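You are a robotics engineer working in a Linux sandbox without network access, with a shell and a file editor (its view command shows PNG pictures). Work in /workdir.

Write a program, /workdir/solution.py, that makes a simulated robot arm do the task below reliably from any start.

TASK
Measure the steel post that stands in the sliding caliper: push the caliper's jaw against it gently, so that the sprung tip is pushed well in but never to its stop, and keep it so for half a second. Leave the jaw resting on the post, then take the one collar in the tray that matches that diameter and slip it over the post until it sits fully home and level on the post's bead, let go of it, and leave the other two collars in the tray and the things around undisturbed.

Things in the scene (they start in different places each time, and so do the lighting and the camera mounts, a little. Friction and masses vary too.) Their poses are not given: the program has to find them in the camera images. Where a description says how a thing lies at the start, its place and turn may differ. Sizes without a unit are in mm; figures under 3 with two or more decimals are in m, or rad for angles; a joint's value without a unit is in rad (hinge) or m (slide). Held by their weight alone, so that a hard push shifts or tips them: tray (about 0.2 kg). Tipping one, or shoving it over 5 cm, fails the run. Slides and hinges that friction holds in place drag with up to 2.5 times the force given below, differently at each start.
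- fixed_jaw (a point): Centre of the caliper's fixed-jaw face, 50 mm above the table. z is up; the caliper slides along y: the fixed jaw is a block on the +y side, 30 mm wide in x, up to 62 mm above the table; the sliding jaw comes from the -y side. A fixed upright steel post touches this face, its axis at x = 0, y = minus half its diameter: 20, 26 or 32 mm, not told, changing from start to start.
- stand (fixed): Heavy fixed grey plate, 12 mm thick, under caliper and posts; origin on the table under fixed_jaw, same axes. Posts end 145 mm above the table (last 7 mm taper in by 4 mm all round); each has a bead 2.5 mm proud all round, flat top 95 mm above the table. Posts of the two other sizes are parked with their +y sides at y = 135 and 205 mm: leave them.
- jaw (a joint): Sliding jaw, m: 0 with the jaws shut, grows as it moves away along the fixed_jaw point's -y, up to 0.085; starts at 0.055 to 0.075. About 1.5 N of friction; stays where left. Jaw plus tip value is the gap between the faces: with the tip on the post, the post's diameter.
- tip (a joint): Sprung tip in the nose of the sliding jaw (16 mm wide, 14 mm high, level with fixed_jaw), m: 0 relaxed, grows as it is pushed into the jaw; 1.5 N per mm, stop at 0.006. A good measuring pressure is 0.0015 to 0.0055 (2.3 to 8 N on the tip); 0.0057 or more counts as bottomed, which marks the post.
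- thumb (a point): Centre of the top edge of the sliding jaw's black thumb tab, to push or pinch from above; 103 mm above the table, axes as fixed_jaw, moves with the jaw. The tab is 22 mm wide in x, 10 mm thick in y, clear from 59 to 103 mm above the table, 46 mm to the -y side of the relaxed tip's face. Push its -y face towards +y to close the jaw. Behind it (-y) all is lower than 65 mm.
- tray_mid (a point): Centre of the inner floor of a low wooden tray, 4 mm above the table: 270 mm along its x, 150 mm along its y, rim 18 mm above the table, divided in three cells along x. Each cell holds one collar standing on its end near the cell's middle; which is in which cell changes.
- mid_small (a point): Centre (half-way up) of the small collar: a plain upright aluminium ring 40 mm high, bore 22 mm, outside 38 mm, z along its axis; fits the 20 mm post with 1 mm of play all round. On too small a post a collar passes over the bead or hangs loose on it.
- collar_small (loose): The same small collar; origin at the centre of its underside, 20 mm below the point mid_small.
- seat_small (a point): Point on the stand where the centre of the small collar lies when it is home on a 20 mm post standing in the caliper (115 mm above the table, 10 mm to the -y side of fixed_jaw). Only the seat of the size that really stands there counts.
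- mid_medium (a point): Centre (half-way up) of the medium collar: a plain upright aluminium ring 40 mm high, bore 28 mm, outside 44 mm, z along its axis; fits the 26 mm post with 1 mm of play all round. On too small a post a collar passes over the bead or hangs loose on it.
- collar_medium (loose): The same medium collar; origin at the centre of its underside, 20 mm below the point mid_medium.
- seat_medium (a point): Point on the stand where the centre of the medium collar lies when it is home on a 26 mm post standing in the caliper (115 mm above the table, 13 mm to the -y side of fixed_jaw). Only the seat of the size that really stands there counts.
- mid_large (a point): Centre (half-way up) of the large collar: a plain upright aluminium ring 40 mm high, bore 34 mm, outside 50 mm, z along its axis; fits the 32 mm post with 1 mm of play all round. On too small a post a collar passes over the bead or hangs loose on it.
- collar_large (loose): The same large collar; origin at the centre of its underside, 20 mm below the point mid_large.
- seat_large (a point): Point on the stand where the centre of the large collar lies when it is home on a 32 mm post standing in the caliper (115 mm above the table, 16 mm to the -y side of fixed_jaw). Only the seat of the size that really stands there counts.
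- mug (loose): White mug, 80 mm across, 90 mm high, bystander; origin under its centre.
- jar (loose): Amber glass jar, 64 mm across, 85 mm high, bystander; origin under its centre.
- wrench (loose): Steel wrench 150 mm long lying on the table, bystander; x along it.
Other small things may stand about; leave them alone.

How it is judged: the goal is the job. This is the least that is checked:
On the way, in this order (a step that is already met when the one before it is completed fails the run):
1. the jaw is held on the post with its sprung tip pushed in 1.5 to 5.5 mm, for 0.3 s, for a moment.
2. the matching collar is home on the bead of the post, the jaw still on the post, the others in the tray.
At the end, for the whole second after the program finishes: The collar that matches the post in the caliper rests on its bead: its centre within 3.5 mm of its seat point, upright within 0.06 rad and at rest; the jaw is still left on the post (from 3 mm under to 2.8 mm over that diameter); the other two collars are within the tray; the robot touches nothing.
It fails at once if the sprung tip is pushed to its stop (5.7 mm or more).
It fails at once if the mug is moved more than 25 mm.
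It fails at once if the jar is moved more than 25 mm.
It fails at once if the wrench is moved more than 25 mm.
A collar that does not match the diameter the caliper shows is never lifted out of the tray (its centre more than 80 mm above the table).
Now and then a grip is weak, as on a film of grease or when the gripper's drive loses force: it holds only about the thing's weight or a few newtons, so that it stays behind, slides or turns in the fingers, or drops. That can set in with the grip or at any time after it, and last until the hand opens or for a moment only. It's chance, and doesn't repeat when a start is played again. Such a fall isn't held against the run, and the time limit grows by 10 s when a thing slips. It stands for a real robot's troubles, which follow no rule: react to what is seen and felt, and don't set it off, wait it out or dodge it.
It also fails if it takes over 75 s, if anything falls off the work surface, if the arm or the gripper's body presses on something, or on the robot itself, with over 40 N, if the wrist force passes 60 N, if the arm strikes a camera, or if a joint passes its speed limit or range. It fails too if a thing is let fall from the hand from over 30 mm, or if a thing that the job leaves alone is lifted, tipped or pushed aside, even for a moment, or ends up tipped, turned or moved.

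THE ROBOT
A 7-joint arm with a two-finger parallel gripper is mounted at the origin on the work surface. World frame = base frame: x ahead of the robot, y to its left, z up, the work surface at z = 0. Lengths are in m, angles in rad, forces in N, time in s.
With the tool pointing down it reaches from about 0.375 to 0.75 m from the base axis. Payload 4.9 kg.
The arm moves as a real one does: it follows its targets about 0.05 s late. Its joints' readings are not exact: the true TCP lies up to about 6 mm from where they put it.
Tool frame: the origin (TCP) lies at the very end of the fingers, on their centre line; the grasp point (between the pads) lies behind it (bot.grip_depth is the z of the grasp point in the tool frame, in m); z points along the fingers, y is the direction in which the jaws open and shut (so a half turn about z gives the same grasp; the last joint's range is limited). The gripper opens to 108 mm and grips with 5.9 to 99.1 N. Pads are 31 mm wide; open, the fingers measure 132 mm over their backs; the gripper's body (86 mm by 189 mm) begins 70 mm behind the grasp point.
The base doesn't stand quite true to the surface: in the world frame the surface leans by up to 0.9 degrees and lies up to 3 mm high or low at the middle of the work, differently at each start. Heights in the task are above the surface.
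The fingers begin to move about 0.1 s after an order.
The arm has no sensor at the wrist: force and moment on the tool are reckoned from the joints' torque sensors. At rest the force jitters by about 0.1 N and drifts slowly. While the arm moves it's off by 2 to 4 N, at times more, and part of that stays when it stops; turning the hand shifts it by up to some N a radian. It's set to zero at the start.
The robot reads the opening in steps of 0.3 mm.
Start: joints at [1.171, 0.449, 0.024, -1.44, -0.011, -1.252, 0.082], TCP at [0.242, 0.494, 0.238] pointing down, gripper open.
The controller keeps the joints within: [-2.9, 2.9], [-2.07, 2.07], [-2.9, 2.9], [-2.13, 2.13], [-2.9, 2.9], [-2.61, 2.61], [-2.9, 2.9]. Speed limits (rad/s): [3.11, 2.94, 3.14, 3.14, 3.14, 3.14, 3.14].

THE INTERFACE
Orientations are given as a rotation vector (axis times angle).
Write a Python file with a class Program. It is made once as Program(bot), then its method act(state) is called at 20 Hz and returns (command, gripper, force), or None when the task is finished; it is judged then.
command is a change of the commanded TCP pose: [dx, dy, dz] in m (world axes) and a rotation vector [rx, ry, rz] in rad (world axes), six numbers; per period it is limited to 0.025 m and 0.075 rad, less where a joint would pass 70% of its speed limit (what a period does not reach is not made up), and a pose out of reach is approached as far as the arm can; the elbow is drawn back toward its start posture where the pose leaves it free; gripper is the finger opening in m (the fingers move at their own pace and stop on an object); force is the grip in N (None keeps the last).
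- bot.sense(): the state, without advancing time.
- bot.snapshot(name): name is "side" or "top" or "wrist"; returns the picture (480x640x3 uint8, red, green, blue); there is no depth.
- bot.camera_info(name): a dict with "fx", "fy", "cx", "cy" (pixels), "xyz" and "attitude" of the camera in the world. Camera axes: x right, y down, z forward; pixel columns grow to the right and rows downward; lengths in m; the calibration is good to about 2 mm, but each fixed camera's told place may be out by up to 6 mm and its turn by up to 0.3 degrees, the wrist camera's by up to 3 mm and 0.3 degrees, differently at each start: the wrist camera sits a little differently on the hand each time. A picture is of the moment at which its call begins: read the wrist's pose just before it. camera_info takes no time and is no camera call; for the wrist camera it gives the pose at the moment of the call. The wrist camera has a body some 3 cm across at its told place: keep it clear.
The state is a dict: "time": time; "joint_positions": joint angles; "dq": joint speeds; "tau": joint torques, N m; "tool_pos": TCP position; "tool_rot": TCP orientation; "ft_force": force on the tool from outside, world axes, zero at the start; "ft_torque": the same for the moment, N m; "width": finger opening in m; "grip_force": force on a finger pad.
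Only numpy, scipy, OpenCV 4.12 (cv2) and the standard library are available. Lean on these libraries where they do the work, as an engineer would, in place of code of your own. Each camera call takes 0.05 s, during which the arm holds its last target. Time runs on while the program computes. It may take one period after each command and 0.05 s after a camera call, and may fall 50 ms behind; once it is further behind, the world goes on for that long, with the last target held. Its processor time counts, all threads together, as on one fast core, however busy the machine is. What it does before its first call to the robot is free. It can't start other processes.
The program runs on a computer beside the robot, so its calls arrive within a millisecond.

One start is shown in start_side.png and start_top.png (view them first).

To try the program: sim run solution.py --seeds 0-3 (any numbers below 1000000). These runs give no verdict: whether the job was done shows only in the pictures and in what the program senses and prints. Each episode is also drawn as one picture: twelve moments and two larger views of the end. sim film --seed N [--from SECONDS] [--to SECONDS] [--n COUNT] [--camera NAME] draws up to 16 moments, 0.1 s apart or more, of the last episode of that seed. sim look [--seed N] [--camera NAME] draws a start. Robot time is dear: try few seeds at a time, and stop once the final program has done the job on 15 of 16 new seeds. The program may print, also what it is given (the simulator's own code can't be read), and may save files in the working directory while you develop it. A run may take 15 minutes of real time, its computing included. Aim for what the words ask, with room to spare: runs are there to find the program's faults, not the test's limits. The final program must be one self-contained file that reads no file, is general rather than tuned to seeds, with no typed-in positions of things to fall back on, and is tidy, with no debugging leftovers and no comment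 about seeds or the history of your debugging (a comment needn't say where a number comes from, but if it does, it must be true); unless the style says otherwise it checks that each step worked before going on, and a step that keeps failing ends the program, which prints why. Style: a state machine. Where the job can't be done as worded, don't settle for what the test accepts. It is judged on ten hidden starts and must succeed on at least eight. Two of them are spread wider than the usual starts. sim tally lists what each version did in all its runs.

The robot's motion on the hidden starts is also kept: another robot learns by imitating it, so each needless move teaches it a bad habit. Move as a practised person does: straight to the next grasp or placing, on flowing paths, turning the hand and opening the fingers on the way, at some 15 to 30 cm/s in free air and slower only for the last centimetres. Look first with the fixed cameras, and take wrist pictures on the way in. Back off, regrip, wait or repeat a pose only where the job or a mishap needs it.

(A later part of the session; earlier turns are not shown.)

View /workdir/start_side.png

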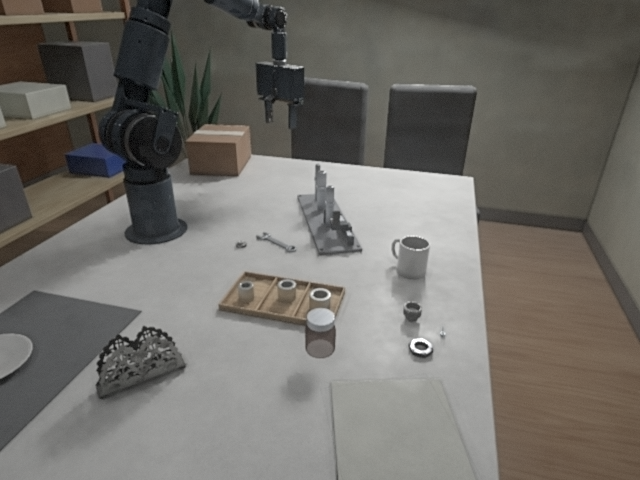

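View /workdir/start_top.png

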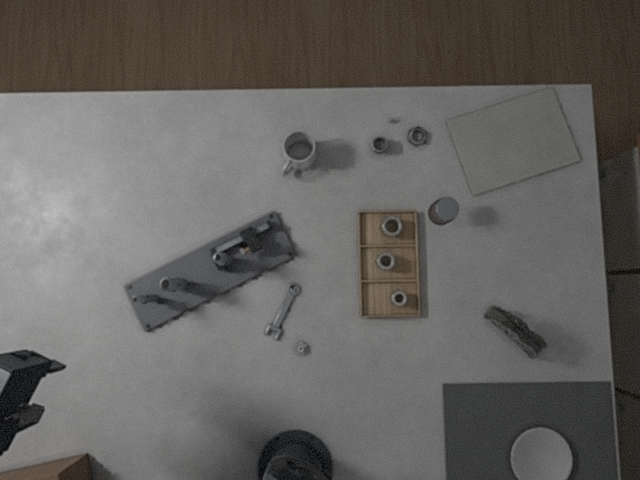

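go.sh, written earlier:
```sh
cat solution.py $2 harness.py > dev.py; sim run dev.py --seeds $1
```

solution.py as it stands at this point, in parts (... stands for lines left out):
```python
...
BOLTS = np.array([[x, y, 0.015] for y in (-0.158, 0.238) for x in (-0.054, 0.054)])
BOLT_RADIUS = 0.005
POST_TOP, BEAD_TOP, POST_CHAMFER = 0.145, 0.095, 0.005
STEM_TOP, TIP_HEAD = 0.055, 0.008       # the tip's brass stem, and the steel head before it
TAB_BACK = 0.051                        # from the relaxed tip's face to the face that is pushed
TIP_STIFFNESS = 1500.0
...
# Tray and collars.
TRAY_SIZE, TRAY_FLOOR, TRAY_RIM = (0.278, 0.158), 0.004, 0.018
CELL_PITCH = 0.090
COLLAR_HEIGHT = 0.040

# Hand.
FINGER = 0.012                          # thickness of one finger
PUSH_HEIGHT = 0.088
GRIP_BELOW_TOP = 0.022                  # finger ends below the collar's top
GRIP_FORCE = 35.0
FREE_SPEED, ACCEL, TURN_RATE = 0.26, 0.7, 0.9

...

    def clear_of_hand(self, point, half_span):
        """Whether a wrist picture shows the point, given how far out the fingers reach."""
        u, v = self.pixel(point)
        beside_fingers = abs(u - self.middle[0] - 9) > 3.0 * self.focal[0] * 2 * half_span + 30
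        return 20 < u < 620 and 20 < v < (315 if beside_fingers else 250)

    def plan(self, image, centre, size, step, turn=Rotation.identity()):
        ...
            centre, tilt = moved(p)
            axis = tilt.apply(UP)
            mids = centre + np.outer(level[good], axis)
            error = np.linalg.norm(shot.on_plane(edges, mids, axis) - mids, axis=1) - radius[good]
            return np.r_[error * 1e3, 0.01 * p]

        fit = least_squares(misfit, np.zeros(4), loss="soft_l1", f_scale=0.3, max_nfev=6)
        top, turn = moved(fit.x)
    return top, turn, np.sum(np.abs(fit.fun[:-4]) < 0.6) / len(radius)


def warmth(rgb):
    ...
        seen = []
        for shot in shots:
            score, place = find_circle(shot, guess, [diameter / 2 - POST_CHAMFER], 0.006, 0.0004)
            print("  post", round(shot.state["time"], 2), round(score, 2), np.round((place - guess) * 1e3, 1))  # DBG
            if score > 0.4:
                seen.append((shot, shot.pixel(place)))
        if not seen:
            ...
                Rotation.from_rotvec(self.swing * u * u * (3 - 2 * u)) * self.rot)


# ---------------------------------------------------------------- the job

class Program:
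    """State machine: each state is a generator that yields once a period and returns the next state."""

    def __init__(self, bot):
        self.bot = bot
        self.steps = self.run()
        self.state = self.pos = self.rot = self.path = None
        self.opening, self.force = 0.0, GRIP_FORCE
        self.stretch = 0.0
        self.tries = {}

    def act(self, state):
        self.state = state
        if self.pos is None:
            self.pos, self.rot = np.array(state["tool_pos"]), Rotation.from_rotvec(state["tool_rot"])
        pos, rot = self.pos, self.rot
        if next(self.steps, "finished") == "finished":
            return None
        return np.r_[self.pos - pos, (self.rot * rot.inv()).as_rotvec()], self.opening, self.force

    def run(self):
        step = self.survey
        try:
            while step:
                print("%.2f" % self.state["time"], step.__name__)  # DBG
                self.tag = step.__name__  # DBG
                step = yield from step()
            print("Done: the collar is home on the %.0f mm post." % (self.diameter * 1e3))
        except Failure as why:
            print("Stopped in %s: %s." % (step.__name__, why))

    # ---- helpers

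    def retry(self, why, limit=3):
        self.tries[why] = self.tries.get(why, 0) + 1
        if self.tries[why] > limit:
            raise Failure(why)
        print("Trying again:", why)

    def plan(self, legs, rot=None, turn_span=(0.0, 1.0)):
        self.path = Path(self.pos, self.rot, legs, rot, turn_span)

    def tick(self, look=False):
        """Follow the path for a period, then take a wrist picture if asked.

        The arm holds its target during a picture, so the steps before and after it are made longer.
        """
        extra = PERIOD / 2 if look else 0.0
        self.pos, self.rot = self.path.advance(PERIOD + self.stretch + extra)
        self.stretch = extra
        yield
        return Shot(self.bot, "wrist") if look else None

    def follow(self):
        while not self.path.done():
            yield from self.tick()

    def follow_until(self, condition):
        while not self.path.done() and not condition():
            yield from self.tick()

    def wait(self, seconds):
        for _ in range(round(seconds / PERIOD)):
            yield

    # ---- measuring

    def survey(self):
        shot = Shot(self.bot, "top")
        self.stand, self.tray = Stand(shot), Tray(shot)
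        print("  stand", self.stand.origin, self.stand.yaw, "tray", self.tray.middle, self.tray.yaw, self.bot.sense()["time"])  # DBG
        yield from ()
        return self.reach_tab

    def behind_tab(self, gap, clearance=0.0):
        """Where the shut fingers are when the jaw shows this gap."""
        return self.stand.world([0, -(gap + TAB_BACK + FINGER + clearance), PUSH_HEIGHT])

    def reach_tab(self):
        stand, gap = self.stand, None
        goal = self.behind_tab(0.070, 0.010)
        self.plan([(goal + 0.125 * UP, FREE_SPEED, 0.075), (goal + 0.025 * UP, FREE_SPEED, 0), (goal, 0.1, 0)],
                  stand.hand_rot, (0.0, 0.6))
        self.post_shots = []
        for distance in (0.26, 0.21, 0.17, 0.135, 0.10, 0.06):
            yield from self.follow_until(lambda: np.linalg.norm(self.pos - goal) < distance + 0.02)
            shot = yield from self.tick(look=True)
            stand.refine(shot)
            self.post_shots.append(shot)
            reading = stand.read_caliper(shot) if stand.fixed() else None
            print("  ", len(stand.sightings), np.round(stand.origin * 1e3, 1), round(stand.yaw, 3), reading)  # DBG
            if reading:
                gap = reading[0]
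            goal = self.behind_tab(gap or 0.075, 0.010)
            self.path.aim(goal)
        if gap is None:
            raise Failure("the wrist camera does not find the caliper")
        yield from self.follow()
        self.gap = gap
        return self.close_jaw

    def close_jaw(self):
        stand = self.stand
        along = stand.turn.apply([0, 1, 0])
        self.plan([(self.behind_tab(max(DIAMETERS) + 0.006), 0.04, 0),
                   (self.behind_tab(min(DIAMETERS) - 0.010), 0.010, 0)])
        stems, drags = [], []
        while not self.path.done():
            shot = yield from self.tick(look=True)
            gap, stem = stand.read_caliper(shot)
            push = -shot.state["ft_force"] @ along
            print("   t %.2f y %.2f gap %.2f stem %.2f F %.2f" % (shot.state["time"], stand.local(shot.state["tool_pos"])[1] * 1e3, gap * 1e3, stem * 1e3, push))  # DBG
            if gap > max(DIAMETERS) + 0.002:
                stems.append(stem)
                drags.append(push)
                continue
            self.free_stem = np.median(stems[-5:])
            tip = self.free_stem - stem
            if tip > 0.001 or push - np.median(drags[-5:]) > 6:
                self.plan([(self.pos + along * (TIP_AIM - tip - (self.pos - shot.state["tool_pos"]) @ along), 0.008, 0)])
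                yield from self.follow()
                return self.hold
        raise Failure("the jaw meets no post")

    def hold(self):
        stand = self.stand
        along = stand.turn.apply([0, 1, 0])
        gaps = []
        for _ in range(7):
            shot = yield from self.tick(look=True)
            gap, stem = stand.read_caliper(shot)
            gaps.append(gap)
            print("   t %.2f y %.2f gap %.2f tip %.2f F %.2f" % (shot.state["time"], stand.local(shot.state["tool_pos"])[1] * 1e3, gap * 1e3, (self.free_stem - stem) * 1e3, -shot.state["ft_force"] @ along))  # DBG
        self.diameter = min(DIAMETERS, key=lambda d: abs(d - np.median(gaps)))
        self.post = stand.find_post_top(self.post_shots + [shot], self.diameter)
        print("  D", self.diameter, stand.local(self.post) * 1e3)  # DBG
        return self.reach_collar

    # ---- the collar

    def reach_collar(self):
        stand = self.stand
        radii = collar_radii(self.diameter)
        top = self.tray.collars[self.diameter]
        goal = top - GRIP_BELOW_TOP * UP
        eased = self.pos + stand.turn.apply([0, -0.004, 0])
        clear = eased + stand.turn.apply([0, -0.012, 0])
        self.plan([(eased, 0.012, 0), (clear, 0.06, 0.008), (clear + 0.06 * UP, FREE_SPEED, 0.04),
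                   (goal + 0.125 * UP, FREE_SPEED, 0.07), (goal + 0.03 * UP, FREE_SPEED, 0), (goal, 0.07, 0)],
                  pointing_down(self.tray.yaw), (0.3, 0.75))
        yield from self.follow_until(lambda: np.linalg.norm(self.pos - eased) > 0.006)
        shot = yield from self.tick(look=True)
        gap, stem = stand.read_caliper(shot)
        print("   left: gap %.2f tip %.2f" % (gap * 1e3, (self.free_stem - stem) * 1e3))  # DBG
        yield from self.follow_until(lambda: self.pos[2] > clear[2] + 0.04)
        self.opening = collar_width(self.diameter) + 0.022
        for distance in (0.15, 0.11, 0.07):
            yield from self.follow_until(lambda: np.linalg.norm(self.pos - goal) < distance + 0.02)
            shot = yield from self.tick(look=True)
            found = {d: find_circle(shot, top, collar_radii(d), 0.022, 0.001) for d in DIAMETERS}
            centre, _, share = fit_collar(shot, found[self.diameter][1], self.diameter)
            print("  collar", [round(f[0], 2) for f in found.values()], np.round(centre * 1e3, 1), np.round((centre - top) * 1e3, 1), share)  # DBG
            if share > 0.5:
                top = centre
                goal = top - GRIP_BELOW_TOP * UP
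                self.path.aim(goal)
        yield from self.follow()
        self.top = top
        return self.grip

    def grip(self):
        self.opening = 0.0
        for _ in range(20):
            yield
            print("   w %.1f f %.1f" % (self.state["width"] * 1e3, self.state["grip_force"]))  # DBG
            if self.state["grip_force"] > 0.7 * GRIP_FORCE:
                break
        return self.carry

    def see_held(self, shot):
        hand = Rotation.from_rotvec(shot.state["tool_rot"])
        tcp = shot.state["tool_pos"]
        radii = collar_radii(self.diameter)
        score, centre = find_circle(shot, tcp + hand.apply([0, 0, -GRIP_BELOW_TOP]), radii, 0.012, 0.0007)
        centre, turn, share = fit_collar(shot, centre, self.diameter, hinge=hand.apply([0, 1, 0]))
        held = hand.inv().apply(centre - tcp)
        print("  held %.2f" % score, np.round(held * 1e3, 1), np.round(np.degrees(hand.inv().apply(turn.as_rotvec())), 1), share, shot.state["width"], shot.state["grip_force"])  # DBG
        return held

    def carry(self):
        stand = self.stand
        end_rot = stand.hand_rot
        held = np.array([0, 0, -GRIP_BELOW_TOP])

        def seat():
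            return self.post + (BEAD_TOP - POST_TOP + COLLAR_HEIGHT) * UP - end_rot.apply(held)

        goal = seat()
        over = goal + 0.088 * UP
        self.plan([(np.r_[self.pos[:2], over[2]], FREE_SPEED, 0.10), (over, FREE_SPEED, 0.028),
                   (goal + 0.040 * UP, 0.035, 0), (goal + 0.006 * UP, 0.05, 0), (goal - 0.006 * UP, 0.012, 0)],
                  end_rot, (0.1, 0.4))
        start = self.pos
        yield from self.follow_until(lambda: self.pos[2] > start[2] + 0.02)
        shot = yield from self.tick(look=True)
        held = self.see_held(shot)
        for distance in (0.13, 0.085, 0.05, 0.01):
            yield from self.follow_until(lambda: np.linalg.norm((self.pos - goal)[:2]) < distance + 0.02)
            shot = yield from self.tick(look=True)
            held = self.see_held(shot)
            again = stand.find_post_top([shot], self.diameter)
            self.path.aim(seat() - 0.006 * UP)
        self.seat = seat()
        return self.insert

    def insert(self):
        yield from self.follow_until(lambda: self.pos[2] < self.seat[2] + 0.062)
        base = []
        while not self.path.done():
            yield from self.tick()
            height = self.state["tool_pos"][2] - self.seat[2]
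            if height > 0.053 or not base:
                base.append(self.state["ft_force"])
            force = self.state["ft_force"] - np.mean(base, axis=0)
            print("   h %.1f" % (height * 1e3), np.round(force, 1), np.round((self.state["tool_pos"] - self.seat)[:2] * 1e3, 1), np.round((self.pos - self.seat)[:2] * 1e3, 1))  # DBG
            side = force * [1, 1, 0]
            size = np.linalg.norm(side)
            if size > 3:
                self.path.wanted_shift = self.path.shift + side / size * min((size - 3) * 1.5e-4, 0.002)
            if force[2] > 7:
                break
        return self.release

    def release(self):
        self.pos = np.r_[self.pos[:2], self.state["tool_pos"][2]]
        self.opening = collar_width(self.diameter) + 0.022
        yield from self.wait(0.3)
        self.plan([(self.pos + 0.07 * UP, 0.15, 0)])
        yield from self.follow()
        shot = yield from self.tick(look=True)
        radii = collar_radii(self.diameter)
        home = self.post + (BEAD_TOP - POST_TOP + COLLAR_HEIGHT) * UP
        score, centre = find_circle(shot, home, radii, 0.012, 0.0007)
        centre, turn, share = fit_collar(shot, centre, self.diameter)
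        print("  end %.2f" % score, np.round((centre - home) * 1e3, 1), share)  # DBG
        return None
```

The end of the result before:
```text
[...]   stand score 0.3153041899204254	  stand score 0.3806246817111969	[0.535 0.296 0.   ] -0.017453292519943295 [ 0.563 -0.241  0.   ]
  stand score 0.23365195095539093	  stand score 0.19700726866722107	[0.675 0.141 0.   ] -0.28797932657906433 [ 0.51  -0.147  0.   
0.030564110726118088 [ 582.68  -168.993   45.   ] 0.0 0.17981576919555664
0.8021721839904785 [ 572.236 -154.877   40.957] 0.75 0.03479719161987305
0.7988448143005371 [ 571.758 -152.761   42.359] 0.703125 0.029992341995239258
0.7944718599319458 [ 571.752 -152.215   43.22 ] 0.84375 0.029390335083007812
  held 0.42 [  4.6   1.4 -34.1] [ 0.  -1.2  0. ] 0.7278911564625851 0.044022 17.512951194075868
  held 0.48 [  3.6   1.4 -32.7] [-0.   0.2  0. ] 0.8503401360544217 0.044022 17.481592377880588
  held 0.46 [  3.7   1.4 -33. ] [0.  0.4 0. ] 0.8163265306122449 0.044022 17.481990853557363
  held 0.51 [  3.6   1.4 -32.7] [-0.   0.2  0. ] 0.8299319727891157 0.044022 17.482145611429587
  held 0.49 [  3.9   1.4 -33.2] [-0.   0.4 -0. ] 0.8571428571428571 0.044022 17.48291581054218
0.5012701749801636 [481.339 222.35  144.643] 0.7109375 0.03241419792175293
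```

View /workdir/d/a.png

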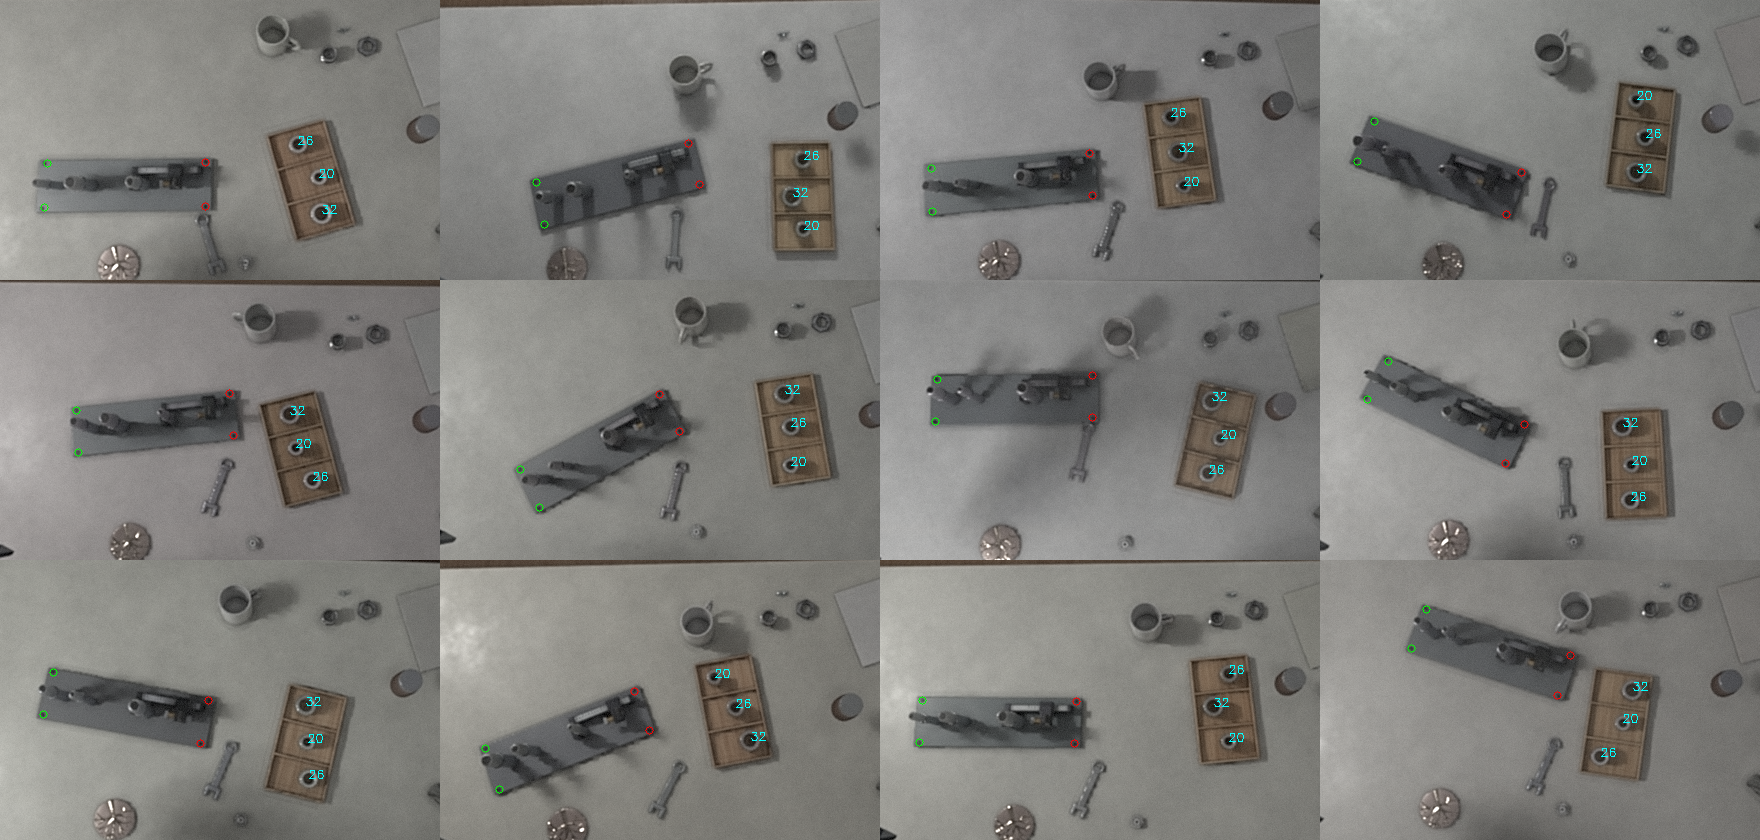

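```bash
cd /workdir; python3 - <<'E'
s=open('solution.py').read()
s=s.replace('''            error = np.linalg.norm(shot.on_plane(edges, mids, axis) - mids, axis=1) - radius[good]
            return np.r_[error * 1e3, 0.01 * p]

        fit = least_squares(misfit, np.zeros(4), loss="soft_l1", f_scale=0.3, max_nfev=6)
        top, turn = moved(fit.x)
    return top, turn, np.sum(np.abs(fit.fun[:-4]) < 0.6) / len(radius)''','''            error = np.linalg.norm(shot.on_plane(edges, mids, axis) - mids, axis=1) - radius[good]
            # The bore's bevel shows light or dark with the lighting, so its radius gets some play.
            return np.r_[error * 1e3 - p[4] * (radius[good] == inner), p * [0.01, 0.01, 0.01, 0.01, 2.0]]

        fit = least_squares(misfit, np.zeros(5), loss="soft_l1", f_scale=0.3, max_nfev=6)
        top, turn = moved(fit.x)
    return top, turn, np.sum(np.abs(fit.fun[:-5]) < 0.6) / len(radius)''')
s=s.replace("STEM_TOP, TIP_HEAD = 0.055, 0.008 ","STEM_TOP, TIP_HEAD = 0.055, 0.007 ").replace("GRIP_FORCE = 35.0","GRIP_FORCE = 22.0").replace("FINGER = 0.012 ","FINGER = 0.010 ")
s=s.replace("COLLAR_HEIGHT = 0.040\n","COLLAR_HEIGHT = 0.040\nHOME_BELOW_TOP = POST_TOP - BEAD_TOP - COLLAR_HEIGHT\n")
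s=s.replace("GRIP_BELOW_TOP = 0.022 ","GRIP_BELOW_TOP = 0.023 ")
s=s.replace('''        u, v = self.pixel(point)
        beside_fingers = abs(u - self.middle[0] - 9) > 3.0 * self.focal[0] * 2 * half_span + 30
        return 20 < u < 620 and 20 < v < (315 if beside_fingers else 250)''','''        u, v = self.pixel(point)
        aside = abs(u - self.pixel(self.state["tool_pos"])[0]) - 25
        return 20 < u < 620 and 20 < v < (315 if aside > self.focal[0] * half_span / 0.15 else 250)''')
a=s.index('# ---------------------------------------------------------------- the job')
s=s[:a]+'''# ---------------------------------------------------------------- the job

class Program:
    """State machine: each state is a generator that yields once a period and returns the next state."""

    def __init__(self, bot):
        self.bot = bot
        self.steps = self.run()
        self.tries = {}
        self.state = self.pos = self.rot = self.path = None     # pos and rot are the commanded pose
        self.velocity, self.stretch = np.zeros(3), 0.0
        self.opening = 0.0
        self.stand = self.tray = None
        self.post_shots = []
        self.gap = self.diameter = self.post = None             # post is the centre of the post's top
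        self.free_stem = self.drag = None                       # the caliper's readings off the post
        self.collar = None                                      # centre of the collar's top where it stands
        self.held, self.tilt = None, 0.0                        # the same in the hand, and its tilt there

    def act(self, state):
        self.state = state
        if self.pos is None:
            self.pos, self.rot = np.array(state["tool_pos"]), Rotation.from_rotvec(state["tool_rot"])
        pos, rot = self.pos, self.rot
        if next(self.steps, "finished") == "finished":
            return None
        return np.r_[self.pos - pos, (self.rot * rot.inv()).as_rotvec()], self.opening, GRIP_FORCE

    def run(self):
        step = self.survey
        try:
            while step:
                print("%.2f" % self.state["time"], step.__name__)  # DBG
                self.tag = step.__name__  # DBG
                step = yield from step()
            print("Done: the collar is home on the %.0f mm post." % (self.diameter * 1e3))
        except Failure as why:
            print("Stopped in %s: %s." % (step.__name__, why))

    def retry(self, why, limit=3):
        self.tries[why] = self.tries.get(why, 0) + 1
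        if self.tries[why] > limit:
            raise Failure(why)
        print("Trying again: %s." % why)

    # ---- following paths

    def plan(self, legs, rot=None, turn_span=(0.0, 1.0)):
        self.path = Path(self.pos, self.rot, legs, rot, turn_span)

    def tick(self, look=False):
        """Follow the path for a period, then take a wrist picture if asked.

        The arm holds its target during a picture, so the steps before and after it are made longer.
        """
        extra = PERIOD / 2 if look else 0.0
        dt, before = PERIOD + self.stretch + extra, self.pos
        self.pos, self.rot = self.path.advance(dt)
        self.velocity, self.stretch = (self.pos - before) / dt, extra
        yield
        return Shot(self.bot, "wrist") if look else None

    def follow(self, until=lambda: False):
        while not self.path.done() and not until():
            yield from self.tick()

    def look_within(self, distance, goal):
        """Go on until the hand is about this far from goal, and take a wrist picture there."""
        yield from self.follow(lambda: np.linalg.norm(self.pos + 2 * PERIOD * self.velocity - goal) < distance)
        return (yield from self.tick(look=True))

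    def brake(self):
        while (speed := np.linalg.norm(self.velocity)) > 0.08:
            self.velocity = self.velocity * (1 - 0.08 / speed)
            self.pos = self.pos + self.velocity * PERIOD
            yield

    def wait(self, seconds, until=lambda: False):
        for _ in range(round(seconds / PERIOD)):
            if until():
                return
            yield

    # ---- measuring the post

    def survey(self):
        shot = Shot(self.bot, "top")
        self.stand, self.tray = Stand(shot), Tray(shot)
        print("  stand", self.stand.origin, self.stand.yaw, "tray", self.tray.middle, self.tray.yaw)  # DBG
        yield from ()
        return self.reach_tab

    def behind_tab(self, gap):
        """Where the shut fingers touch the thumb tab when the caliper shows this gap."""
        return self.stand.world([0, -(gap + TAB_BACK + FINGER), PUSH_HEIGHT])

    def reach_tab(self):
        stand, room = self.stand, 0.009
        goal = self.behind_tab(0.070 + room)
        self.plan([(goal + 0.125 * UP, FREE_SPEED, 0.075), (goal + 0.025 * UP, FREE_SPEED, 0), (goal, 0.1, 0)],
                  stand.hand_rot, (0.0, 0.6))
        for distance in (0.25, 0.195, 0.15, 0.115, 0.07):
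            shot = yield from self.look_within(distance, goal)
            stand.refine(shot)
            self.post_shots.append(shot)
            reading = stand.read_caliper(shot) if stand.fixed() else None
            print("  ", len(stand.sightings), np.round(stand.origin * 1e3, 1), round(stand.yaw, 3), np.round(np.multiply(reading or 0, 1e3), 1))  # DBG
            if reading:
                self.gap, self.free_stem = reading
            goal = self.behind_tab((self.gap or 0.075) + room)
            self.path.aim(goal)
        if self.gap is None:
            self.retry("the wrist camera does not find the caliper", 1)
            yield from self.brake()
            return self.look_over_stand
        yield from self.follow()
        return self.close_jaw

    def look_over_stand(self):
        self.plan([(self.pos + 0.12 * UP, FREE_SPEED, 0.04), (self.stand.world([-0.03, 0, 0.24]), FREE_SPEED, 0)])
        yield from self.follow()
        return self.reach_tab

    def gauge(self):
        """Go on for a picture; returns the gap, the stem's length, the push on the tab and the picture."""
        for _ in range(3):
            shot = yield from self.tick(look=True)
            reading = self.stand.read_caliper(shot)
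            if reading:
                push = -self.stand.turn.inv().apply(shot.state["ft_force"])[1]
                print("   t %.2f y %.2f gap %.2f stem %.2f F %.2f" % (shot.state["time"], self.stand.local(shot.state["tool_pos"])[1] * 1e3, reading[0] * 1e3, reading[1] * 1e3, push))  # DBG
                return *reading, push, shot
            self.plan([(self.pos, 0.01, 0)])
        raise Failure("the caliper's tip cannot be seen")

    def close_jaw(self):
        """Slide the jaw briskly to just short of the largest post, then creep until the tip gives."""
        clear = max(DIAMETERS) + 0.002
        stems, drags = [self.free_stem], []
        last = self.behind_tab(min(DIAMETERS) - 0.010)
        self.plan([(self.behind_tab(clear + 0.006), 0.04, 0), (last, 0.010, 0)])
        while np.linalg.norm(self.pos - last) > 1e-4:
            gap, stem, push, _ = yield from self.gauge()
            if gap > clear or not drags:
                stems.append(stem)
                drags.append(push)
                self.free_stem, self.drag = np.median(stems[-5:]), np.median(drags[-5:])
            elif self.free_stem - stem > 0.0008 or push - self.drag > 6.0:
                return self.press
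            if self.path.done():
                self.plan([(last, 0.010, 0)])
        raise Failure("the jaw meets no post")

    def press(self):
        """Bring the tip to the middle of its good range, keep it there and read the caliper."""
        along = self.stand.turn.apply([0, 1, 0])
        gaps, since, start = [], None, self.state["time"]
        self.plan([(self.pos + 0.0005 * along, 0.01, 0)])
        while since is None or self.state["time"] - since < 0.6:
            gap, stem, push, shot = yield from self.gauge()
            tip = max(self.free_stem - stem, (push - self.drag - 3.0) / TIP_STIFFNESS)
            if TIP_GOOD[0] < tip < TIP_GOOD[1]:
                since = since or shot.state["time"]
                gaps.append(gap)
            else:
                since = None
                self.plan([(shot.state["tool_pos"] + along * (TIP_AIM - tip), 0.008, 0)])
            if self.state["time"] - start > 5:
                raise Failure("the tip does not settle at a measuring pressure")
        self.gap = np.median(gaps)
        self.diameter = min(DIAMETERS, key=lambda d: abs(d - self.gap))
        print("The caliper shows %.1f mm with the tip %.1f mm in." % (self.gap * 1e3, tip * 1e3))
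        self.post = self.stand.find_post_top(self.post_shots, self.diameter)
        if abs(self.gap - self.diameter) > 0.0027 or self.post is None:
            raise Failure("the caliper's reading fits no post that is seen there")
        print("  post at", self.stand.local(self.post) * 1e3)  # DBG
        self.collar = self.tray.collars[self.diameter]
        return self.leave_jaw

    def leave_jaw(self):
        """Let the spring relax slowly, so that the jaw stays on the post, and set off for the tray."""
        back = self.stand.turn.apply([0, -1, 0])
        start = self.pos
        clear = start + 0.016 * back
        self.plan([(start + 0.003 * back, 0.012, 0), (clear, 0.08, 0.009), (clear + 0.06 * UP, FREE_SPEED, 0.04)]
                  + self.legs_to_collar(0.125), pointing_down(self.tray.yaw), (0.3, 0.72))
        yield from self.follow(lambda: (self.pos - start) @ back > 0.005)
        gap, *_ = yield from self.gauge()
        if abs(gap - self.gap) > 0.002:
            raise Failure("the jaw does not stay on the post")
        yield from self.follow(lambda: self.pos[2] > start[2] + 0.04)
        return self.reach_collar

    # ---- taking the collar

    def open_for_collar(self):
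        self.opening = collar_width(self.diameter) + 0.022

    def legs_to_collar(self, height):
        goal = self.collar - GRIP_BELOW_TOP * UP
        return [(goal + height * UP, FREE_SPEED, 0.55 * height), (goal + 0.03 * UP, FREE_SPEED, 0), (goal, 0.08, 0)]

    def reach_collar(self):
        """Follow the path that ends at the collar, and correct it from wrist pictures."""
        self.open_for_collar()
        seen = False
        for distance in (0.11, 0.075):
            shot = yield from self.look_within(distance, self.collar - GRIP_BELOW_TOP * UP)
            found = {d: find_circle(shot, self.collar, collar_radii(d), 0.008 if seen else 0.024, 0.001)
                     for d in DIAMETERS}
            top, _, share = fit_collar(shot, found[self.diameter][1], self.diameter)
            print("  collar", [round(f[0], 2) for f in found.values()], np.round(top * 1e3, 1), np.round((top - self.collar) * 1e3, 1), share)  # DBG
            # A collar of another size would seem some 15 % nearer or further than it can be.
            if share > 0.45 and abs(top[2] - self.collar[2]) < 0.02:
                seen, self.collar = True, top
                self.path.aim(top - GRIP_BELOW_TOP * UP)
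        if not seen:
            self.retry("the collar is not where it was seen")
            yield from self.brake()
            return self.search
        rest = self.state["ft_force"]
        yield from self.follow(lambda: np.linalg.norm(self.state["ft_force"] - rest) > 15)
        if not self.path.done():
            self.retry("the fingers meet something on the way to the collar", 2)
            return self.search
        return self.grip

    def holding(self):
        return abs(self.state["width"] - collar_width(self.diameter)) < 0.0035

    def grip(self):
        self.opening = 0.0
        yield from self.wait(1.0, lambda: self.state["grip_force"] > 0.7 * GRIP_FORCE)
        print("   w %.1f f %.1f" % (self.state["width"] * 1e3, self.state["grip_force"]))  # DBG
        if not self.holding():
            self.retry("the fingers do not close on the collar")
            return self.search
        self.held, self.tilt = self.rot.inv().apply(self.collar - self.pos) * [1, 0, 1], 0.0
        return self.carry

    def watch_collar(self, shot):
        """Update where the collar sits in the hand from a picture; returns whether it was seen."""
        tcp, hand = shot.state["tool_pos"], Rotation.from_rotvec(shot.state["tool_rot"])
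        hinge = hand.apply([0, 1, 0])
        best = None
        for drop, turned in ((0, 0), (0.010, 0), (0, 0.3), (0, -0.3), (0.020, 0), (-0.012, 0)):
            turn = hand * Rotation.from_rotvec([0, self.tilt + turned, 0]) * Rotation.from_rotvec([np.pi, 0, 0])
            guess = tcp + hand.apply(self.held + [0, 0, drop])
            _, top = find_circle(shot, guess, collar_radii(self.diameter), 0.009, 0.0008, turn)
            fit = fit_collar(shot, top, self.diameter, turn, hinge)
            best = max(best or fit, fit, key=lambda f: f[2])
            if best[2] > 0.62:
                break
        top, turn, share = best
        axis = hand.inv().apply(turn.apply(-UP))
        held, tilt = hand.inv().apply(top - tcp), np.arctan2(axis[0], axis[2])
        print("  held %.2f" % shot.state["time"], np.round(held * 1e3, 1), round(np.degrees(tilt), 1), round(share, 2), drop, turned, shot.state["width"], round(shot.state["grip_force"], 1))  # DBG
        if share > 0.5:
            self.held, self.tilt = held, tilt
        return share > 0.5

    # ---- putting it on

    def upright(self, rot):
        """The hand's orientation, near rot, that holds the collar upright."""
        return rot * Rotation.from_rotvec([0, -self.tilt if abs(self.tilt) > 0.035 else 0, 0])

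    def seat(self, rot):
        """Where the hand is when the collar that it holds is home."""
        axis = Rotation.from_rotvec([0, self.tilt, 0]).apply(UP)
        return self.post + (BEAD_TOP - POST_TOP) * UP - rot.apply(self.held + COLLAR_HEIGHT * axis)

    def carry(self):
        rot = self.upright(self.stand.hand_rot)
        seat, gripped, tilt = self.seat(rot), self.held, self.tilt
        over = seat + 0.088 * UP
        lift = [(np.r_[self.pos[:2], over[2]], FREE_SPEED, 0.10)] if self.pos[2] < over[2] - 0.02 else []
        self.plan(lift + [(over, FREE_SPEED, 0.028), (seat + 0.054 * UP, 0.06, 0), (seat + 0.041 * UP, 0.022, 0),
                          (seat + 0.004 * UP, 0.06, 0), (seat - 0.006 * UP, 0.007, 0)], rot, (0.05, 0.33))
        shots, next_look, last_look = [], self.state["time"] + 0.15, False
        while not last_look:
            yield from self.follow(lambda: self.state["time"] >= next_look or not self.holding())
            if not self.holding():
                self.retry("the collar slipped out of the fingers", 4)
                yield from self.brake()
                return self.search
            shot = yield from self.tick(look=True)
            self.watch_collar(shot)
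            away = np.linalg.norm((self.pos - seat)[:2])
            if away < 0.15 and shot.clear_of_hand(self.post, collar_width(self.diameter) / 2 + FINGER):
                shots.append(shot)
                post = self.stand.find_post_top(self.post_shots + shots, self.diameter)
                print("  post moved", np.round((post - self.post) * 1e3, 1))  # DBG
                self.post = post
            seat = self.seat(rot)
            self.path.aim(seat - 0.006 * UP)
            next_look, last_look = self.state["time"] + 0.25, away < 0.012
        return self.insert

    def insert(self):
        seat = self.seat(self.upright(self.stand.hand_rot))
        yield from self.follow(lambda: self.pos[2] < seat[2] + 0.058)
        free = []
        while not self.path.done() and self.holding():
            yield from self.tick()
            height = self.state["tool_pos"][2] - seat[2]
            if height > 0.052 or not free:
                free.append(self.state["ft_force"])
            force = self.state["ft_force"] - np.mean(free, axis=0)
            print("   h %.1f" % (height * 1e3), np.round(force, 1), np.round((self.pos - seat)[:2] * 1e3, 1), self.state["width"], round(self.state["grip_force"], 1))  # DBG
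            side = force * [1, 1, 0]
            size = np.linalg.norm(side)
            if size > 3:
                self.path.wanted_shift = self.path.shift + side / size * min((size - 3) * 1.5e-4, 0.002)
            if force[2] > (6 if height < 0.005 else 15):
                break
        return self.release

    def release(self):
        self.pos = np.r_[self.pos[:2], self.state["tool_pos"][2]]
        self.open_for_collar()
        yield from self.wait(0.6, lambda: self.state["width"] > self.opening - 0.014)
        self.plan([(self.pos + 0.07 * UP, 0.2, 0)])
        yield from self.follow()
        shot = yield from self.tick(look=True)
        home = self.post - HOME_BELOW_TOP * UP
        score, centre = find_circle(shot, home, collar_radii(self.diameter), 0.012, 0.0007)
        centre, turn, share = fit_collar(shot, centre, self.diameter)
        print("  end %.2f" % score, np.round((centre - home) * 1e3, 1), share)  # DBG
        return None

    def search(self):
        yield from self.wait(1)
        Shot(self.bot, "wrist")
        raise Failure("lost")
'''
s=s.replace('''            print("  post", round(shot.state["time"], 2), round(score, 2), np.round((place - guess) * 1e3, 1))  # DBG
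''','''            print("    post", round(shot.state["time"], 2), round(score, 2), np.round((place - guess) * 1e3, 1)) if shot is shots[-1] or len(shots) < 6 else 0  # DBG
''')
open('solution.py','w').write(s)
E
sh go.sh 1-2
```

```text
seed 1: ran (18.23 s, 0.43 s of it while the program computed)
  peaks (forces smoothed over 0.04 s; joint_speed as a share of its limit): {'wrist_N': 11.24, 'joint_speed': 0.27}
  printed:
    0.00 survey
      stand score 0.355135977268219
      stand score 0.22240394353866577
      brass 0.078805566 -0.0009919147
      tray [[0.89, 0.65, 0.22], [0.42, 0.8, 0.89], [0.83, 0.87, 0.56]] (0.02, 0.032, 0.026)
      stand [0.4948381  0.13706617 0.        ] 0.22689280275926285 tray [ 0.44658588 -0.28824103  0.        ] -0.009803495446744748
    0.00 reach_tab
       4 [499.7 123.2   4.2] 0.227 [60.6 14.6]
       8 [499.9 122.9   4.2] 0.227 [60.2 14.9]
       12 [499.6 122.6   4.1] 0.227 [60.  15.4]
       14 [499.7 122.2   4. ] 0.226 [59.5 15.5]
       14 [499.7 122.2   4. ] 0.226 [59.7 15. ]
    3.40 close_jaw
       t 3.45 y -129.39 gap 59.52 stem 14.64 F -1.16
       t 3.55 y -127.76 gap 59.46 stem 14.72 F -1.04
       t 3.65 y -123.59 gap 59.42 stem 14.80 F -0.47
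       t 3.75 y -119.54 gap 57.43 stem 14.77 F 2.73
       t 3.85 y -115.56 gap 53.46 stem 14.76 F 2.01
       t 3.95 y -111.27 gap 49.16 stem 14.76 F 2.52
       t 4.05 y -107.05 gap 44.97 stem 14.73 F 2.33
       t 4.15 y -103.00 gap 40.90 stem 14.75 F 2.21
       t 4.25 y -99.76 gap 37.65 stem 14.74 F 1.99
       t 4.35 y -98.90 gap 36.81 stem 14.75 F 1.77
       t 4.45 y -98.27 gap 36.16 stem 14.74 F 2.44
       t 4.55 y -97.47 gap 35.36 stem 14.74 F 2.41
       t 4.65 y -96.45 gap 34.37 stem 14.73 F 2.89
       t 4.75 y -95.37 gap 33.28 stem 14.70 F 2.29
       t 4.85 y -94.29 gap 32.19 stem 14.72 F 2.63
       t 4.95 y -93.25 gap 31.15 stem 14.73 F 3.08
       t 5.05 y -92.23 gap 30.14 stem 14.72 F 2.92
       t 5.15 y -91.22 gap 29.13 stem 14.73 F 2.62
       t 5.25 y -90.21 gap 28.12 stem 14.73 F 2.13
       t 5.35 y -89.21 gap 27.13 stem 14.72 F 2.30
       t 5.45 y -88.21 gap 26.12 stem 14.72 F 2.78
       t 5.55 y -87.21 gap 25.11 stem 14.74 F 2.55
       t 5.65 y -86.21 gap 24.13 stem 14.72 F 2.46
       t 5.75 y -85.20 gap 23.12 stem 14.73 F 2.68
       t 5.85 y -84.20 gap 22.12 stem 14.72 F 3.11
       t 5.95 y -83.20 gap 21.12 stem 14.72 F 2.38
       t 6.05 y -82.22 gap 20.35 stem 14.52 F 3.00
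       t 6.15 y -81.45 gap 20.33 stem 13.78 F 3.88
    6.15 press
       t 6.25 y -80.74 gap 20.16 stem 13.24 F 4.43
       t 6.35 y -80.34 gap 20.24 stem 12.80 F 5.09
       t 6.45 y -79.87 gap 20.24 stem 12.31 F 5.48
       t 6.55 y -79.43 gap 20.15 stem 11.97 F 6.18
       t 6.65 y -79.18 gap 20.13 stem 11.74 F 6.34
       t 6.75 y -79.14 gap 20.13 stem 11.71 F 6.33
       t 6.85 y -79.12 gap 20.13 stem 11.68 F 6.15
       t 6.95 y -79.11 gap 20.13 stem 11.69 F 6.08
       t 7.05 y -79.11 gap 20.11 stem 11.70 F 6.33
       t 7.15 y -79.10 gap 20.12 stem 11.68 F 6.29
    The caliper shows 20.1 mm with the tip 3.1 mm in.
        post 1.8 0.59 [1.9 1.5 0. ]
        post 2.05 0.7 [1.3 1.2 0. ]
        post 2.3 0.71 [1.3 1.1 0. ]
        post 2.55 0.76 [1.3 1.3 0. ]
        post 2.8 0.78 [1.7 1.1 0. ]
      post at [  1.70678445  -9.11073445 144.87990154]
    7.15 leave_jaw
       t 7.55 y -82.87 gap 20.21 stem 12.67 F -3.43
    7.95 reach_collar
      collar [0.74, 0.47, 0.33] [ 362.9 -294.9   41.3] [ -2.8 -12.5  -2.7] 0.7890625
      collar [0.74, 0.49, 0.33] [ 362.5 -294.6   40.2] [-0.4  0.4 -1.1] 0.828125
    10.30 grip
       w 36.7 f 22.0
    10.65 carry
      held 10.85 [  2.6  -1.8 -30. ] -1.5 0.7 0 0 0.036685 22.0
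      held 11.15 [  2.5  -1.7 -30.1] -1.5 0.7 0 0 0.036685 22.0
      held 11.45 [  2.7  -1.6 -30. ] -1.8 0.7 0 0 0.036685 22.0
      held 11.75 [  2.7  -1.7 -30.1] -1.4 0.67 0 0 0.036685 22.0
      held 12.05 [  1.5  -1.6 -28.4] -0.4 0.7 0 0 0.036685 22.0
      held 12.35 [  1.7  -1.5 -28.8] -0.7 0.7 0 0 0.036685 22.0
      held 12.65 [  2.2  -1.4 -29.4] -1.4 0.66 0 0 0.036685 22.0
        post 12.65 0.76 [0.9 1.2 0. ]
      post moved [-0.1 -0.  -0. ]
      held 12.95 [  2.5  -1.4 -29.9] -1.3 0.63 0 0 0.036685 22.0
        post 12.95 0.77 [1.4 1.6 0. ]
      post moved [ 0.  0. -0.]
      held 13.25 [  2.9  -1.5 -30.7] -1.1 0.66 0 0 0.036685 22.0
    13.25 insert
       h 55.0 [0. 0. 0.] [0.1 0. ] 0.036685 22.0
       h 53.4 [ 0.3  0.1 -0.3] [0.1 0. ] 0.036685 22.0
       h 52.6 [ 0.  -0.3  0.1] [0. 0.] 0.036685 22.0
       h 51.9 [ 0.  -0.3 -0.1] [0. 0.] 0.036685 22.0
       h 51.1 [-0.2 -0.1 -0.3] [0. 0.] 0.036685 22.0
       h 50.0 [-0.2  0.3 -0.5] [0. 0.] 0.036685 22.0
       h 48.8 [ 0.5 -0.  -1.2] [0. 0.] 0.036685 22.0
       h 47.6 [ 0.   0.6 -1.2] [0. 0.] 0.036685 22.0
       h 46.4 [-0.6  0.7 -1.7] [0. 0.] 0.036685 22.0
       h 45.2 [-0.7  0.4 -1.8] [0. 0.] 0.036685 22.0
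       h 44.0 [-0.3  0.3 -1.3] [0. 0.] 0.036685 22.0
       h 42.8 [-0.4  0.2 -0.9] [0. 0.] 0.036685 22.0
       h 41.7 [-0.8  0.4 -1. ] [0. 0.] 0.036685 22.0
       h 40.2 [-0.5  0.1 -0.3] [0. 0.] 0.036685 22.0
       h 37.8 [ 0.2  0.6 -0.3] [0. 0.] 0.036685 22.0
       h 34.7 [-0.1 -0.1 -0.1] [0. 0.] 0.036685 22.0
       h 31.4 [-1.4 -0.4 -1.2] [0. 0.] 0.036685 22.0
       h 28.1 [-1.4 -0.7 -0.6] [0. 0.] 0.036685 22.0
       h 25.0 [-2.2 -0.6 -0.9] [0. 0.] 0.036685 22.0
       h 21.9 [-2.1 -0.3 -1.7] [0. 0.] 0.036685 22.0
       h 19.0 [-2.  -0.2 -1.6] [0. 0.] 0.036685 22.0
       h 16.0 [-1.4 -0.  -1.5] [0. 0.] 0.036685 22.0
       h 13.1 [-0.5  0.4 -1.4] [0. 0.] 0.036685 22.0
       h 10.1 [-1.   0.3 -0.7] [0. 0.] 0.036685 22.0
       h 7.2 [-0.6  0.1 -0.9] [0. 0.] 0.036685 22.0
       h 4.7 [-0.3 -0.4 -1.4] [0. 0.] 0.036685 22.0
       h 3.3 [-0.6 -0.2 -1.2] [0. 0.] 0.036685 22.0
       h 3.0 [-0.6 -0.  -0.7] [0. 0.] 0.036685 22.0
       h 3.0 [-0.8  0.1 -0.7] [0. 0.] 0.036685 22.0
       h 3.0 [-1.   0.  -0.5] [0. 0.] 0.036685 22.0
       h 2.9 [-0.8 -0.4 -0.6] [0. 0.] 0.036685 22.0
       h 2.7 [-1.2 -0.2 -0.7] [0. 0.] 0.036685 22.0
       h 2.3 [-1.1 -1.  -0.3] [0. 0.] 0.036685 22.0
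       h 1.9 [-1.3 -1.1 -0.3] [0. 0.] 0.036685 22.0
       h 1.5 [-0.9 -0.9 -0.6] [0. 0.] 0.036685 22.0
       h 1.1 [-0.9 -0.7 -1. ] [0. 0.] 0.036685 22.0
       h 0.7 [-1.3 -0.6 -1.1] [0. 0.] 0.036685 22.0
       h 0.3 [-0.9 -0.8 -1. ] [0. 0.] 0.036685 22.0
       h -0.1 [-0.9 -0.7 -1. ] [0. 0.] 0.036685 22.0
       h -0.4 [-0.7 -1.  -0.8] [0. 0.] 0.036685 22.0
       h -0.8 [-0.6 -1.2 -0.9] [0. 0.] 0.036685 22.0
       h -1.1 [-0.9 -1.  -1.1] [0. 0.] 0.036685 22.0
       h -1.5 [-1.  -1.3 -1.2] [0. 0.] 0.036685 22.0
       h -1.8 [-1.9 -1.5  2.3] [0. 0.] 0.036685 22.0
       h -1.9 [-3.1 -0.6 12.3] [0. 0.] 0.036685 22.0
    15.70 release
      end 0.60 [-0.7 -0.6 -5.9] 0.7109375
    Done: the collar is home on the 20 mm post.
    saved 2
seed 2: ran (16.27 s, 0.07 s of it while the program computed)
  peaks (forces smoothed over 0.04 s; joint_speed as a share of its limit): {'wrist_N': 9.01, 'joint_speed': 0.24}
  printed:
    0.00 survey
      stand score 0.22989702224731445
      stand score 0.25728243589401245
      brass 0.066068314 -0.0045137545
      tray [[0.86, 0.61, 0.2], [0.48, 0.81, 0.87], [0.84, 0.85, 0.54]] (0.02, 0.032, 0.026)
      stand [0.48939306 0.2303588  0.        ] 0.11344640137963141 tray [ 0.56708801 -0.15058676  0.        ] 0.14888994627430518
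    0.00 reach_tab
       2 [489.4 230.4   0. ] 0.113 0.0
       6 [484.1 221.2   3.5] 0.103 [65.9 14.4]
       10 [484.1 221.1   3.9] 0.103 [64.6 15.3]
       10 [484.1 221.1   3.9] 0.103 [64.1 16. ]
       10 [484.1 221.1   3.9] 0.103 [64.  15.3]
    2.92 close_jaw
       t 2.97 y -133.66 gap 63.02 stem 14.78 F 1.68
       t 3.07 y -131.95 gap 62.94 stem 14.87 F 2.83
       t 3.17 y -127.80 gap 62.75 stem 15.00 F 2.39
       t 3.27 y -123.14 gap 62.75 stem 14.97 F 3.12
       t 3.37 y -119.84 gap 59.68 stem 15.02 F 6.65
       t 3.47 y -115.78 gap 55.54 stem 15.13 F 7.02
       t 3.57 y -111.44 gap 51.26 stem 15.00 F 6.99
       t 3.67 y -107.25 gap 47.01 stem 15.02 F 7.38
       t 3.77 y -103.19 gap 42.84 stem 15.05 F 6.50
       t 3.87 y -99.85 gap 39.59 stem 14.99 F 5.04
       t 3.97 y -98.90 gap 38.65 stem 14.98 F 5.62
       t 4.07 y -98.13 gap 37.75 stem 15.13 F 5.86
       t 4.17 y -97.27 gap 37.00 stem 14.98 F 6.05
       t 4.27 y -96.42 gap 36.10 stem 14.98 F 5.89
       t 4.37 y -95.43 gap 35.15 stem 15.00 F 5.92
       t 4.47 y -94.36 gap 34.06 stem 15.00 F 5.23
       t 4.57 y -93.30 gap 33.00 stem 15.01 F 4.90
       t 4.67 y -92.28 gap 31.88 stem 15.05 F 5.09
       t 4.77 y -91.26 gap 30.86 stem 15.08 F 5.15
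       t 4.87 y -90.26 gap 30.04 stem 14.85 F 5.28
       t 4.97 y -89.41 gap 29.85 stem 14.18 F 6.50
    4.97 press
       t 5.07 y -88.76 gap 29.78 stem 13.71 F 7.10
       t 5.17 y -88.27 gap 29.71 stem 13.31 F 7.95
       t 5.27 y -87.70 gap 29.67 stem 12.80 F 8.84
       t 5.37 y -87.18 gap 29.59 stem 12.34 F 9.08
       t 5.47 y -86.89 gap 29.55 stem 12.07 F 9.28
       t 5.57 y -86.88 gap 29.57 stem 12.10 F 8.83
       t 5.67 y -86.88 gap 29.59 stem 12.05 F 8.81
       t 5.77 y -86.87 gap 29.54 stem 12.13 F 8.93
       t 5.87 y -86.88 gap 29.56 stem 12.14 F 8.90
       t 5.97 y -86.87 gap 29.59 stem 12.09 F 8.82
    The caliper shows 29.6 mm with the tip 2.9 mm in.
        post 1.32 0.63 [-1.2 -0.5  0. ]
        post 1.57 0.62 [-1.6 -0.1  0. ]
        post 1.82 0.67 [-1.2  2.4  0. ]
        post 2.07 0.68 [-1.6 -0.8  0. ]
        post 2.32 0.66 [-1.7 -0.8  0. ]
      post at [ -1.50652115 -16.21007251 144.85572671]
    5.97 leave_jaw
       t 6.37 y -90.46 gap 29.86 stem 12.88 F 0.00
    6.77 reach_collar
      collar [0.63, 0.66, 0.74] [ 555.1 -153.7   41.5] [-9.3 -8.9 -2.5] 0.71875
      collar [0.63, 0.65, 0.74] [ 554.9 -153.3   41.2] [-0.2  0.4 -0.3] 0.796875
    8.82 grip
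       w 49.4 f 22.0
    9.17 carry
      held 9.37 [  0.9   0.7 -25.1] 1.0 0.69 0 0 0.049445 22.0
      held 9.67 [  0.    1.1 -23.5] 1.0 0.63 0 0 0.049445 22.0
      held 9.97 [  0.2   1.2 -24.3] 0.9 0.67 0 0 0.049445 22.0
      held 10.27 [  0.3   1.1 -24.1] 0.8 0.79 0 0 0.049445 22.0
      held 10.57 [  1.    1.1 -25.3] 0.1 0.76 0 0 0.049445 22.0
      held 10.87 [  1.1   1.1 -25.4] 0.3 0.8 0 0 0.049445 22.0
        post 10.87 0.66 [-2.4  1.6  0. ]
      post moved [0.  0.3 0.9]
      held 11.17 [  0.7   1.1 -24.9] 1.0 0.76 0 0 0.049445 22.0
      held 11.47 [  0.5   1.2 -24.6] 1.1 0.79 0 0 0.049445 22.0
    11.47 insert
       h 56.3 [0. 0. 0.] [-0. -0.] 0.049445 22.0
       h 53.9 [0.4 0.2 0.3] [-0. -0.] 0.049445 22.0
       h 52.7 [0.4 0.2 0.7] [-0. -0.] 0.049445 22.0
       h 52.1 [0.2 0.4 0.7] [-0. -0.] 0.049445 22.0
       h 51.5 [0.2 0.  1.1] [-0. -0.] 0.049445 22.0
       h 50.7 [0.2 0.2 1. ] [-0. -0.] 0.049445 22.0
       h 49.6 [0.4 0.  0.9] [-0. -0.] 0.049445 22.0
       h 48.5 [ 0.7 -0.1  0.5] [-0. -0.] 0.049445 22.0
       h 47.3 [ 0.2  0.2 -0.3] [-0. -0.] 0.049445 22.0
       h 46.1 [ 0.2  0.5 -0.2] [-0. -0.] 0.049445 22.0
       h 44.9 [0.3 0.2 0.1] [-0. -0.] 0.049445 22.0
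       h 43.7 [ 0.1  0.2 -0.3] [-0. -0.] 0.049445 22.0
       h 42.6 [0.1 0.8 0.6] [-0. -0.] 0.049445 22.0
       h 41.5 [0.1 2.9 2.6] [-0. -0.] 0.049445 22.0
       h 39.9 [-0.9  2.4  0.9] [-0. -0.] 0.049445 22.0
       h 37.3 [-0.9  4.1  1. ] [-0. -0.] 0.049445 22.0
       h 34.0 [0.3 4.9 0.3] [-0.   0.1] 0.049445 22.0
       h 30.7 [-0.7  5.7  0.5] [-0.   0.2] 0.049445 22.0
       h 27.5 [-1.5  5.4  0.5] [-0.   0.3] 0.049445 22.0
       h 24.4 [-1.5  4.7  1.2] [-0.1  0.4] 0.049445 22.0
       h 21.4 [-1.3  4.7  1.4] [-0.1  0.5] 0.049445 22.0
       h 18.4 [-1.4  5.2  1. ] [-0.1  0.6] 0.049445 22.0
       h 15.4 [-2.   4.9  1.3] [-0.1  0.7] 0.049445 22.0
       h 12.4 [-2.2  4.9  1.7] [-0.2  0.8] 0.049445 22.0
       h 9.4 [-1.7  4.5  1.3] [-0.2  0.9] 0.049445 22.0
       h 6.5 [-0.9  5.4  0.9] [-0.3  1. ] 0.049445 22.0
       h 4.3 [-0.2  5.6 -0.1] [-0.3  1.1] 0.049445 22.0
       h 3.2 [ 0.5  5.2 -0.2] [-0.3  1.3] 0.049445 22.0
       h 2.9 [0.1 4.7 0.3] [-0.3  1.4] 0.049445 22.0
       h 2.8 [-0.4  4.4  0.5] [-0.3  1.5] 0.049445 22.0
       h 2.8 [-0.5  4.3  0.4] [-0.3  1.5] 0.049445 22.0
       h 2.6 [-0.6  4.3  0.6] [-0.3  1.6] 0.049445 22.0
       h 2.4 [-0.4  4.3  0.6] [-0.3  1.7] 0.049445 22.0
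       h 2.0 [-0.3  4.   0.6] [-0.3  1.7] 0.049445 22.0
       h 1.7 [-0.4  3.5  0.6] [-0.3  1.8] 0.049445 22.0
       h 1.3 [-0.6  3.6  0.5] [-0.3  1.8] 0.049445 22.0
       h 0.9 [-0.6  3.6  0.7] [-0.3  1.8] 0.049445 22.0
       h 0.6 [-0.6  3.7  0.5] [-0.3  1.9] 0.049445 22.0
       h 0.2 [0.  3.8 0.5] [-0.3  1.9] 0.049445 22.0
       h -0.2 [0.6 3.7 0.4] [-0.3  1.9] 0.049445 22.0
       h -0.5 [0.5 3.4 0.1] [-0.3  2. ] 0.049445 22.0
       h -0.9 [ 0.9  3.4 -0.2] [-0.3  2. ] 0.049445 22.0
       h -1.2 [1.  3.1 0. ] [-0.3  2. ] 0.049445 22.0
       h -1.6 [ 1.2  2.9 -0.1] [-0.3  2. ] 0.049445 22.0
       h -1.9 [ 1.4  2.8 -0.3] [-0.3  2. ] 0.049445 22.0
       h -2.2 [-0.1  2.9  7.5] [-0.3  2.1] 0.049445 22.0
    13.97 release
      end 0.51 [ 0.2  1.7 -1.3] 0.5546875
    Done: the collar is home on the 32 mm post.
    saved 3
seed 1 drawn, picture: /workdir/pics/film_16_1.png
seed 2 drawn, picture: /workdir/pics/film_16_2.png
2 run
```

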